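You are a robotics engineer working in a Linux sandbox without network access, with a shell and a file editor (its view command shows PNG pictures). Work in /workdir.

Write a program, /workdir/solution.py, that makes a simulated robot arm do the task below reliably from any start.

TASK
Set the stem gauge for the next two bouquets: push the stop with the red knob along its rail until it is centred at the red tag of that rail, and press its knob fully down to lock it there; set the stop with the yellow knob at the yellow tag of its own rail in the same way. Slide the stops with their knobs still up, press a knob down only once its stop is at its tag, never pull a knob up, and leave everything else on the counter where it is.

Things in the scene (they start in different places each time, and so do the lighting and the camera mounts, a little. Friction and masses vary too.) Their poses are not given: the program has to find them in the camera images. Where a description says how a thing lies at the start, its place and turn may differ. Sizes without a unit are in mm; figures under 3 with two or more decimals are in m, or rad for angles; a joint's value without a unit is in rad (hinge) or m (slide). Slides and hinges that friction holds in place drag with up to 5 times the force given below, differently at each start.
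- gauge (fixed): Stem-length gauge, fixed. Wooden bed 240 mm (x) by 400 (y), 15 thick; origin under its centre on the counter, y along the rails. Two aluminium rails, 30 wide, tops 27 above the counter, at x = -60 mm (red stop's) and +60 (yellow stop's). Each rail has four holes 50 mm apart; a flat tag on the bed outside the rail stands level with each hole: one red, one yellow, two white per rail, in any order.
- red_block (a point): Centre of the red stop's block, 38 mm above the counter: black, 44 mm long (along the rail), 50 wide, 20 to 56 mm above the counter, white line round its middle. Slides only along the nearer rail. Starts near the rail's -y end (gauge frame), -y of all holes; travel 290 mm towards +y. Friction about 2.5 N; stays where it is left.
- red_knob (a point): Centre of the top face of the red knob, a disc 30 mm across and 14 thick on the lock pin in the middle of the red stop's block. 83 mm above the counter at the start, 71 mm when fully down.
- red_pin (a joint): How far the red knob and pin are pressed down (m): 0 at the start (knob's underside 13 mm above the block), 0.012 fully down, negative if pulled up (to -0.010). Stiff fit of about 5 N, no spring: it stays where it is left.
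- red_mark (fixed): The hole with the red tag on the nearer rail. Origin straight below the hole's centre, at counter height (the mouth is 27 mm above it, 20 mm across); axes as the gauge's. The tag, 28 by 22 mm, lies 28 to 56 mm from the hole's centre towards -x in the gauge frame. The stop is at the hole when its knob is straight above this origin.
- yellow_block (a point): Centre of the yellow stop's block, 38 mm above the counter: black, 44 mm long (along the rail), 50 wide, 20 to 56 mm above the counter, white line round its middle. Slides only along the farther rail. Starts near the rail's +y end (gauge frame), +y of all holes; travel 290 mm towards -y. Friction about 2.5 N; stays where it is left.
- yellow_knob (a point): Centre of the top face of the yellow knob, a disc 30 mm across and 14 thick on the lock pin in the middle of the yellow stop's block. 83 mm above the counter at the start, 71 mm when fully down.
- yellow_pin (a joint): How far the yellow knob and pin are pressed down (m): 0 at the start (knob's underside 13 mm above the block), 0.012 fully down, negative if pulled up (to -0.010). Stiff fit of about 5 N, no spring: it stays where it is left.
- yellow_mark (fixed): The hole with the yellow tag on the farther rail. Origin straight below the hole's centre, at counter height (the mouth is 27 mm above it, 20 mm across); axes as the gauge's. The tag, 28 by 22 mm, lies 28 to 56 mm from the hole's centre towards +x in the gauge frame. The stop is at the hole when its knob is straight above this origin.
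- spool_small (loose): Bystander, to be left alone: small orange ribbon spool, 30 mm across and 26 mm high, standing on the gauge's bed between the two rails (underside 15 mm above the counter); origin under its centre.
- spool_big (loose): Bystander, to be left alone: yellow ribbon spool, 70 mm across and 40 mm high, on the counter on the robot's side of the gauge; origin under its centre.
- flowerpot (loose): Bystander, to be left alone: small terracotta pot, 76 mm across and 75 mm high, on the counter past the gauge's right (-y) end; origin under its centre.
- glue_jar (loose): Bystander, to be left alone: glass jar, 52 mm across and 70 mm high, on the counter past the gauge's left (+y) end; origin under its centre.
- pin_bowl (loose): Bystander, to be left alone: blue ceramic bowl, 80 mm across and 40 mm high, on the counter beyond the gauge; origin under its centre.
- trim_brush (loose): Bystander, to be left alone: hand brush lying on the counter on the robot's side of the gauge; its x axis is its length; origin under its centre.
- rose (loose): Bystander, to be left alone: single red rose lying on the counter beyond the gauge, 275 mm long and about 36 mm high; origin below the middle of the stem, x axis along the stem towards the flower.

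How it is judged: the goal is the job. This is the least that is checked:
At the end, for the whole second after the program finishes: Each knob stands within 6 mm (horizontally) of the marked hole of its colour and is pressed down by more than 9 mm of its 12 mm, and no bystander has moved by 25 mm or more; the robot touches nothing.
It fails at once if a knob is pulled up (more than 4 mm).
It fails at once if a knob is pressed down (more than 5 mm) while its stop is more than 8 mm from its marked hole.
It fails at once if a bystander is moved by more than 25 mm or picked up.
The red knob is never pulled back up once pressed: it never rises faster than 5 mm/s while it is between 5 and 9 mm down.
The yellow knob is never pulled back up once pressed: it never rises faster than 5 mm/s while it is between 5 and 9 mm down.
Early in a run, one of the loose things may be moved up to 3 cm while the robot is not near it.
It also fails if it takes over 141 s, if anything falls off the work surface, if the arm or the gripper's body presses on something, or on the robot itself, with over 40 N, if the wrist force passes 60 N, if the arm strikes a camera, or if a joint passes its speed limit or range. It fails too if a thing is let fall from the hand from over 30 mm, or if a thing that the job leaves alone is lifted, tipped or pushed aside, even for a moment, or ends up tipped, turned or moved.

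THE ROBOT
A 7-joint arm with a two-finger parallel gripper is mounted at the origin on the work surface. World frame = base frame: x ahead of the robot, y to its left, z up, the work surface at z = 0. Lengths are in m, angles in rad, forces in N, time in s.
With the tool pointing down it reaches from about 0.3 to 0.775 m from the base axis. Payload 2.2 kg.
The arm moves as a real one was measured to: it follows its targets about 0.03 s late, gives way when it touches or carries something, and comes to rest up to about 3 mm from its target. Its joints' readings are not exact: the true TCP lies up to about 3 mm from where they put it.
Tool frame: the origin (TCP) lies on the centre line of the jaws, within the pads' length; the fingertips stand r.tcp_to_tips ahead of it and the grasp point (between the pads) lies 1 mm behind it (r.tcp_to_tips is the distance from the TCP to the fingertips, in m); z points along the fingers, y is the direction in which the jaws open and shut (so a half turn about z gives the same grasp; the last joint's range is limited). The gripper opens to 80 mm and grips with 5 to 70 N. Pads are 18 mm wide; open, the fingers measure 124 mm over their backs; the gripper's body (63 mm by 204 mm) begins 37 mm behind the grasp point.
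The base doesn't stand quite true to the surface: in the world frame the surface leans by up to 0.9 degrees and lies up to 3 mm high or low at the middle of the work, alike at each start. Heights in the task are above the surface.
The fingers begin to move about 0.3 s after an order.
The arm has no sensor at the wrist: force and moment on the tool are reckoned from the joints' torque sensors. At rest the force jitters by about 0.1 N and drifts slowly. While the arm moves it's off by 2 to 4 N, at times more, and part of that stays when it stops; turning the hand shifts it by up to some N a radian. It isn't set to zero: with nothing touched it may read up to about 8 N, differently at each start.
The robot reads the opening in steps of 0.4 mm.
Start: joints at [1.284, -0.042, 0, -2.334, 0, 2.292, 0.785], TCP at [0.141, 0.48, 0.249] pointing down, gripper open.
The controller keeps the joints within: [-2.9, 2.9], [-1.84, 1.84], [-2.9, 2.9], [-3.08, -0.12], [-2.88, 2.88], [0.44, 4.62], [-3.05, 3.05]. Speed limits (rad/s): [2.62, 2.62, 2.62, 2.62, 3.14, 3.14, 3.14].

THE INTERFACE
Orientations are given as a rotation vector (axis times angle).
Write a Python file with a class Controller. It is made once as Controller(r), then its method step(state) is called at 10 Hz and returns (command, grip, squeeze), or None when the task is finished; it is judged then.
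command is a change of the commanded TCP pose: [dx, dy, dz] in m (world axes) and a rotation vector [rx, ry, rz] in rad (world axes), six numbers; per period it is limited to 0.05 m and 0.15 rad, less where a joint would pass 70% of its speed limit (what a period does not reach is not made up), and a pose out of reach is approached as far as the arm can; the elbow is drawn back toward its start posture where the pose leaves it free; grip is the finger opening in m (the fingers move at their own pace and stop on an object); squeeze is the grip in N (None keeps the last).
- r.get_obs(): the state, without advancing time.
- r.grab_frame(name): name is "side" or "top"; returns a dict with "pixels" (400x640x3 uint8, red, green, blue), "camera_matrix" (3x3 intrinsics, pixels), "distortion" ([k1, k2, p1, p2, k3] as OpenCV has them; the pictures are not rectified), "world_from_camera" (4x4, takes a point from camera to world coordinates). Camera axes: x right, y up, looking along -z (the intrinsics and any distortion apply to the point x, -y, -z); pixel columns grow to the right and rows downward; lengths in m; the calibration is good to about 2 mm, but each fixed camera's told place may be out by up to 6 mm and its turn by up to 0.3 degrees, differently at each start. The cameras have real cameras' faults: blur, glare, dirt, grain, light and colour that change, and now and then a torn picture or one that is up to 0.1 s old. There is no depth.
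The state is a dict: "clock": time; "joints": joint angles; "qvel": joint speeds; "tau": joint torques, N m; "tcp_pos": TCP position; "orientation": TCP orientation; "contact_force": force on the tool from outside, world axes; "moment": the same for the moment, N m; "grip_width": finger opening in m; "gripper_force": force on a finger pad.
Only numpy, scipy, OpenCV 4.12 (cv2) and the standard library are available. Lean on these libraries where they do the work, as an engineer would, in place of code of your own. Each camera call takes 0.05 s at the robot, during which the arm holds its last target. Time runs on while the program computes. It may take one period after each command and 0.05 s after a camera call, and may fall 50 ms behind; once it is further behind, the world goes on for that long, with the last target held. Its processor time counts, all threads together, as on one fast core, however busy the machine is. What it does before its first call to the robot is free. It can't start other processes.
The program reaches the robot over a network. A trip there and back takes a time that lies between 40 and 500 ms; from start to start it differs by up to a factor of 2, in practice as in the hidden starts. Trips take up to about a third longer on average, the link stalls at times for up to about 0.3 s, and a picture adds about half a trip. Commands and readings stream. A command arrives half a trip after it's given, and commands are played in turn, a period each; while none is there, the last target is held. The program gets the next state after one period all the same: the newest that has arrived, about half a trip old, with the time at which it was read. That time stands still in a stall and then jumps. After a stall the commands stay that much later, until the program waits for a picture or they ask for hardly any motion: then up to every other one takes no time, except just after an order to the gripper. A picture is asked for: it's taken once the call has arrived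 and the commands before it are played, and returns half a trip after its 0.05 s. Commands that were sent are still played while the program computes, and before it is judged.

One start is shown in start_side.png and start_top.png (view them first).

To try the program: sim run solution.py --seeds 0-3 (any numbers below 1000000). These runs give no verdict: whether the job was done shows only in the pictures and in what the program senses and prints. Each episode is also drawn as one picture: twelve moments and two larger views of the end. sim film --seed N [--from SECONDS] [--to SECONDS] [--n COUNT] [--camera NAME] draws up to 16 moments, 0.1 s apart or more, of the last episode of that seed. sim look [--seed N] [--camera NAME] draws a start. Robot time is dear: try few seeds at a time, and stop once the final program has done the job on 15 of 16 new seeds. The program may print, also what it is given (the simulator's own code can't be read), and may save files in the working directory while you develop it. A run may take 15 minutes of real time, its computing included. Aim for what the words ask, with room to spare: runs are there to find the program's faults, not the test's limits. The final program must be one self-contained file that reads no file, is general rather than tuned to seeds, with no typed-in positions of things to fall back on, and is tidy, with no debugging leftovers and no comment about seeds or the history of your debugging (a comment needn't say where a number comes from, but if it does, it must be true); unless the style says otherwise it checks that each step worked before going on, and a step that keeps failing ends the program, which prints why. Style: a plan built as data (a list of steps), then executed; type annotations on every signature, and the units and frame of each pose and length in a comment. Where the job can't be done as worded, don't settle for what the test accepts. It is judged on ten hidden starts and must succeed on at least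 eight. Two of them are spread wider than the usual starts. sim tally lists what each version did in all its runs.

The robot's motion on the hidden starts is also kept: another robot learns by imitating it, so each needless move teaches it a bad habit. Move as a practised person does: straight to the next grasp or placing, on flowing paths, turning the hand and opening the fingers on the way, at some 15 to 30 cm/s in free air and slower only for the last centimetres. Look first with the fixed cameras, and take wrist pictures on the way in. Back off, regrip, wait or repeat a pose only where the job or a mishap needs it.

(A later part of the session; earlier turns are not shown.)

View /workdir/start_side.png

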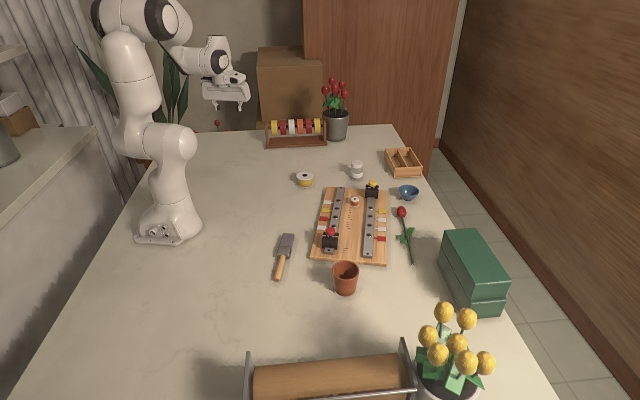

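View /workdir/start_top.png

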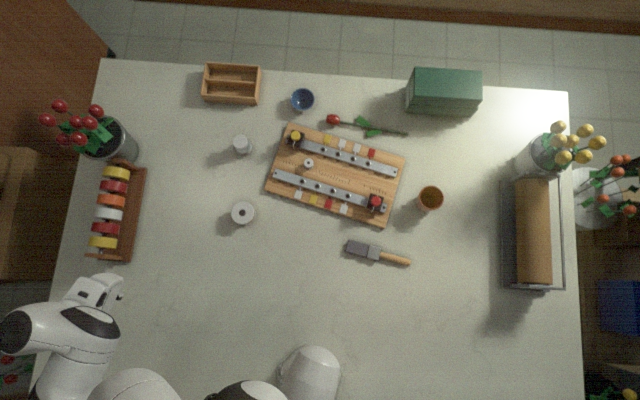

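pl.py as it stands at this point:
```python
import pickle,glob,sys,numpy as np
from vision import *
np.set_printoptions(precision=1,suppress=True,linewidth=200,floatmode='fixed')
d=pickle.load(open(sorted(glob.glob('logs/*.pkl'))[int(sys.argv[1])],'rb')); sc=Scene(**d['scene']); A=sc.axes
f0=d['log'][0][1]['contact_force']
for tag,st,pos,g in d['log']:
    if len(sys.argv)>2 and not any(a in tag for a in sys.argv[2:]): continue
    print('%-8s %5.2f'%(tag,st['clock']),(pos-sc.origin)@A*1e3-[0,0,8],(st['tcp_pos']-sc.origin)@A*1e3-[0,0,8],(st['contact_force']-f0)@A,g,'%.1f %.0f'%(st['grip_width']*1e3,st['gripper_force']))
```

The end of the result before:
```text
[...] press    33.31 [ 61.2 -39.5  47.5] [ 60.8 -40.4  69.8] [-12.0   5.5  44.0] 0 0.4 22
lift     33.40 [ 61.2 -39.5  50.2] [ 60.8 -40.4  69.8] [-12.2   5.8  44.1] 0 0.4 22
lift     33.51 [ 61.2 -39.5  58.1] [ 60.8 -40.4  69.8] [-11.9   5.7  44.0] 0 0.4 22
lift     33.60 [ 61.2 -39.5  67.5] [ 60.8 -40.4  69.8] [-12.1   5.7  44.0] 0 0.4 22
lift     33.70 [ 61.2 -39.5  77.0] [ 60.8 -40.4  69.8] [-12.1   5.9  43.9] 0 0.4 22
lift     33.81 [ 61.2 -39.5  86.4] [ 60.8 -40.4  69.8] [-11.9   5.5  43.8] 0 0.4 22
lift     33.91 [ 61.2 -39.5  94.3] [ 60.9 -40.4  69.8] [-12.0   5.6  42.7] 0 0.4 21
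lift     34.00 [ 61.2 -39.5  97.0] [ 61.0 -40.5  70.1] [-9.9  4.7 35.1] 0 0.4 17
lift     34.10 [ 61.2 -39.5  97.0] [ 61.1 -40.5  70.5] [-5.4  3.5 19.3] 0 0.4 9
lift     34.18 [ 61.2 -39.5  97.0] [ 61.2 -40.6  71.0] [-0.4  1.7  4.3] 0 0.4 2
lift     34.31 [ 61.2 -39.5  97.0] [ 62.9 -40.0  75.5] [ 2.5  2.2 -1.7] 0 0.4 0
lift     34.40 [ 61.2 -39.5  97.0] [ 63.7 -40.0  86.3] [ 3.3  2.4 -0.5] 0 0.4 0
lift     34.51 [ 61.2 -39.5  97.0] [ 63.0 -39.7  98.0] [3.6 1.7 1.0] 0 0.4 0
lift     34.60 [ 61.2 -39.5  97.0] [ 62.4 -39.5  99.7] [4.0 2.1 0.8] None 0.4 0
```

```bash
cd /workdir; python3 pl.py 1 grasp slide release press | awk 'NR%2==0'
```

View /workdir/pics/film_12_1.png

```text
grasp     5.56 [ -60.0 -120.9   47.0] [ -59.4 -120.7   47.0] [-2.8  0.1 -0.3] 0.04 71.9 0
grasp     5.78 [ -60.0 -120.9   47.0] [ -59.5 -120.5   46.6] [-2.9  0.2 -0.2] 0.04 71.9 0
grasp     5.97 [ -60.0 -120.9   47.0] [ -59.2 -120.6   46.8] [-2.9 -0.0 -0.4] 0.04 71.9 0
grasp     6.17 [ -60.0 -120.9   47.0] [ -59.2 -120.5   46.7] [-3.0  0.5 -0.5] 0.04 71.9 0
grasp     6.38 [ -60.0 -120.9   47.0] [ -59.2 -120.5   46.7] [-2.5  0.5 -0.9] 0.04 59.6 0
grasp     6.53 [ -60.0 -120.9   47.0] [ -60.9 -120.6   46.4] [-4.5  0.3 -1.1] 0.04 49.8 30
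grasp     6.76 [ -60.0 -120.9   47.0] [ -60.8 -120.6   46.4] [-5.1  0.6  0.8] 0.04 49.8 30
slide     6.97 [ -60.0 -109.7   47.0] [ -60.8 -120.6   46.5] [-5.3  0.7  0.5] 0.04 49.8 30
slide     7.16 [-60.0 -86.7  47.0] [ -60.8 -120.5   46.5] [-5.3  0.8  0.6] 0.04 49.8 30
slide     7.35 [-60.0 -63.5  47.0] [ -60.8 -120.5   46.5] [-5.2 -0.5  0.6] 0.04 49.8 30
slide     7.54 [-60.0 -40.4  47.0] [ -60.8 -113.2   46.5] [-4.9 -3.6  0.6] 0.04 49.8 30
slide     7.75 [-60.0 -17.3  47.0] [-61.0 -85.5  46.5] [-5.3 -2.5  0.5] 0.04 49.8 30
slide     7.97 [-60.0   5.8  47.0] [-61.1 -62.0  46.5] [-6.5 -4.3  1.2] 0.04 49.8 30
slide     8.18 [-60.0  28.9  47.0] [-61.3 -37.1  46.6] [-5.2 -3.3  0.9] 0.04 49.8 30
slide     8.37 [-60.0  40.0  47.0] [-61.5 -15.4  46.6] [-3.2 -4.4 -2.3] 0.04 49.8 30
slide     8.57 [-60.0  40.0  47.0] [-61.6   7.8  46.7] [-3.3 -3.1 -1.6] 0.04 49.8 30
slide     8.76 [-60.0  40.0  47.0] [-61.8  29.5  46.7] [-3.0 -2.6 -2.2] 0.04 49.8 30
slide     8.97 [-60.0  40.0  47.0] [-61.8  40.1  46.7] [-4.1 -0.7 -1.5] 0.04 49.8 30
slide     9.15 [-60.0  40.0  47.0] [-61.8  40.1  46.7] [-5.0 -0.6 -0.0] 0.04 49.8 30
slide     9.37 [-60.0  40.0  47.0] [-61.8  40.1  46.7] [-5.9 -0.8  2.1] 0.04 49.8 30
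release  10.66 [-60.0  40.2  47.0] [-61.8  40.1  46.7] [-6.2 -1.1  2.5] 0.068 49.8 30
release  10.85 [-60.0  40.2  47.0] [-61.8  40.2  46.7] [-6.4 -0.9  2.5] 0.068 49.8 30
release  11.07 [-60.0  40.2  47.0] [-61.8  40.2  46.7] [-6.6 -0.9  2.4] 0.068 49.8 30
release  11.24 [-60.0  40.2  47.0] [-61.8  40.2  46.7] [-6.3 -1.0  2.3] 0.068 49.8 30
release  11.47 [-60.0  40.2  47.0] [-59.8  40.6  47.8] [-2.9  0.4 -0.5] 0.068 59.6 0
press    14.24 [-61.8  40.1  93.7] [-61.8  40.6  97.2] [-1.5  1.1 -0.3] 0 0.4 0
press    14.44 [-61.8  40.1  90.7] [-61.8  40.6  97.2] [-1.5  1.0 -0.3] 0 0.4 0
press    14.62 [-61.8  40.1  87.7] [-61.9  40.6  97.1] [-1.6  0.8 -0.3] 0 0.4 0
press    14.82 [-61.8  40.1  84.7] [-62.1  40.5  93.6] [-1.8  0.9  0.1] 0 0.4 0
press    15.03 [-61.8  40.1  81.7] [-62.3  40.5  90.7] [-2.1  0.7  0.3] 0 0.4 0
press    15.24 [-61.8  40.1  78.7] [-62.5  40.5  87.4] [-2.4  0.3  0.8] 0 0.4 0
press    15.39 [-61.8  40.1  75.7] [-62.5  40.5  85.1] [-2.8 -0.0  0.4] 0 0.4 0
press    15.63 [-61.8  40.1  72.7] [-62.5  40.5  81.7] [-2.1 -0.1  0.1] 0 0.4 0
press    15.79 [-61.8  40.1  69.7] [-62.3  40.5  81.0] [-4.9 -0.1  5.8] 0 0.4 3
press    16.02 [-61.8  40.1  66.7] [-62.3  40.5  80.7] [-6.1 -0.6 12.0] 0 0.4 6
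press    16.23 [-61.8  40.1  63.7] [-62.4  40.5  77.2] [-5.8 -0.1 11.8] 0 0.4 6
press    16.40 [-61.8  40.1  60.7] [-62.4  40.5  74.7] [-6.9 -0.3 12.0] 0 0.4 6
press    16.62 [-61.8  40.1  57.7] [-62.4  40.5  71.4] [-6.2  0.1 12.0] 0 0.4 6
press    16.83 [-61.8  40.1  54.7] [-62.4  40.5  68.9] [-7.2  0.1 14.7] 0 0.4 8
press    17.03 [-61.8  40.1  51.7] [-62.3  40.5  68.7] [-10.4  -0.7  21.3] 0 0.4 11
press    17.22 [-61.8  40.1  48.7] [-62.4  40.5  68.6] [-12.2  -1.0  27.7] 0 0.4 14
press    17.44 [-61.8  40.1  48.7] [-62.4  40.4  68.4] [-15.4  -1.9  36.1] 0 0.4 18
press    17.63 [-61.8  40.1  48.7] [-62.4  40.6  68.3] [-18.1  -2.1  42.9] 0 0.4 22
press    17.82 [-61.8  40.1  48.7] [-62.4  41.0  68.2] [-20.5  -1.9  48.8] 0 0.4 25
press    18.03 [-61.8  40.1  48.7] [-62.4  41.0  68.2] [-20.2  -1.8  48.8] 0 0.4 25
grasp    21.23 [ 60.0 123.1  47.0] [ 60.6 123.7  46.8] [-3.0  0.4 -0.2] 0.04 71.9 0
grasp    21.43 [ 60.0 123.1  47.0] [ 60.6 123.7  46.8] [-3.3  0.7 -0.1] 0.04 71.9 0
grasp    21.62 [ 60.0 123.1  47.0] [ 60.6 123.6  46.8] [-3.2  0.9 -0.1] 0.04 71.9 0
grasp    21.82 [ 60.0 123.1  47.0] [ 60.6 123.6  46.8] [-2.9  0.9 -0.2] 0.04 71.9 0
grasp    22.00 [ 60.0 123.1  47.0] [ 60.6 123.6  46.8] [-3.2  1.0  0.1] 0.04 64.4 0
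grasp    22.23 [ 60.0 123.1  47.0] [ 58.0 123.6  46.5] [-6.0  0.6  0.1] 0.04 49.8 30
grasp    22.43 [ 60.0 123.1  47.0] [ 58.0 123.6  46.5] [-5.8  0.8  0.5] 0.04 49.8 30
slide    22.62 [ 60.0 112.3  47.0] [ 58.0 123.6  46.5] [-6.0  0.7  0.3] 0.04 49.8 30
slide    22.84 [60.0 89.4 47.0] [ 58.0 123.6  46.5] [-6.0  0.6  0.4] 0.04 49.8 30
slide    22.99 [60.0 66.6 47.0] [ 58.0 123.6  46.5] [-6.0  1.0  0.4] 0.04 49.8 30
slide    23.23 [60.0 43.7 47.0] [ 58.1 115.7  46.5] [-8.1  7.0  1.6] 0.04 49.8 30
slide    23.43 [60.0 20.9 47.0] [58.3 89.1 46.5] [-8.1  3.8  1.2] 0.04 49.8 30
slide    23.62 [60.0 10.0 47.0] [58.4 68.2 46.5] [-7.7  3.9  0.0] 0.04 49.8 30
slide    23.81 [60.0 10.0 47.0] [58.5 46.4 46.4] [-7.2  4.5  0.8] 0.04 49.8 30
slide    24.02 [60.0 10.0 47.0] [58.7 22.0 46.4] [-6.1  4.2 -0.2] 0.04 49.8 30
slide    24.06 [60.0 10.0 47.0] [58.7 18.7 46.4] [-6.4  3.3 -0.8] 0.04 49.8 30
slide    24.39 [60.0 10.0 47.0] [58.7 10.4 46.4] [-5.6  0.5  0.7] 0.04 49.8 30
slide    24.64 [60.0 10.0 47.0] [58.7 10.4 46.4] [-5.6  0.4  0.6] 0.04 49.8 30
release  25.91 [60.0 10.0 47.0] [58.7 10.4 46.4] [-5.8  0.4  0.8] 0.068 49.8 30
release  26.13 [60.0 10.0 47.0] [58.7 10.4 46.4] [-5.9  0.4  0.6] 0.068 49.8 30
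release  26.32 [60.0 10.0 47.0] [58.7 10.4 46.4] [-5.7  0.3  0.7] 0.068 49.8 30
release  26.54 [60.0 10.0 47.0] [58.7 10.4 46.4] [-5.6  0.5  0.9] 0.068 49.8 30
release  26.72 [60.0 10.0 47.0] [60.3 10.5 47.1] [-2.0  0.7 -0.4] 0.068 57.7 0
press    29.71 [58.7 10.4 93.4] [58.7 10.9 96.7] [-2.9  1.1 -0.2] 0 0.4 0
press    29.94 [58.7 10.4 90.4] [58.7 10.9 96.7] [-2.9  1.1 -0.4] 0 0.4 0
press    30.11 [58.7 10.4 87.4] [58.7 10.9 96.7] [-2.9  0.9 -0.3] 0 0.4 0
press    30.34 [58.7 10.4 84.4] [58.4 10.8 93.1] [-2.3  1.0  0.2] 0 0.4 0
press    30.49 [58.7 10.4 81.4] [58.4 10.8 90.9] [-1.8  1.0  0.4] 0 0.4 0
press    30.73 [58.7 10.4 78.4] [58.2 10.8 89.1] [-2.1  0.9  0.8] 0 0.4 0
press    30.89 [58.7 10.4 75.4] [58.1 10.8 85.7] [-2.5  0.4  1.6] 0 0.4 0
press    31.13 [58.7 10.4 72.4] [58.0 10.8 82.5] [-2.3  0.3  1.3] 0 0.4 0
press    31.33 [58.7 10.4 69.4] [58.2 10.8 81.6] [-3.6  0.3  6.0] 0 0.4 3
press    31.54 [58.7 10.4 66.4] [58.2 10.8 81.5] [-5.9 -0.0 12.4] 0 0.4 6
press    31.73 [58.7 10.4 63.4] [58.2 10.8 79.3] [-5.3 -0.1 12.8] 0 0.4 6
press    31.82 [58.7 10.4 60.4] [58.2 10.8 77.6] [-5.8 -0.1 12.8] 0 0.4 6
press    32.12 [58.7 10.4 57.4] [58.2 10.8 73.4] [-5.6  0.0 12.5] 0 0.4 6
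press    32.33 [58.7 10.4 54.4] [58.2 10.8 71.3] [-6.0  0.2 12.8] 0 0.4 6
press    32.53 [58.7 10.4 51.4] [58.3 10.8 69.3] [-8.8 -0.1 16.2] 0 0.4 8
press    32.74 [58.7 10.4 48.4] [58.2 10.8 69.2] [-10.2  -0.1  22.3] 0 0.4 11
press    32.93 [58.7 10.4 45.4] [58.2 10.8 69.1] [-11.8  -0.6  28.1] 0 0.4 14
press    33.14 [58.7 10.4 45.4] [58.1 10.8 68.9] [-14.0  -0.6  34.4] 0 0.4 17
press    33.33 [58.7 10.4 45.4] [58.1 10.7 68.7] [-15.9  -0.8  40.1] 0 0.4 20
press    33.52 [58.7 10.4 45.4] [58.1 10.7 68.6] [-18.2  -0.9  46.3] 0 0.4 23
press    33.73 [58.7 10.4 45.4] [58.1 10.7 68.5] [-19.2  -1.0  48.6] 0 0.4 24
```

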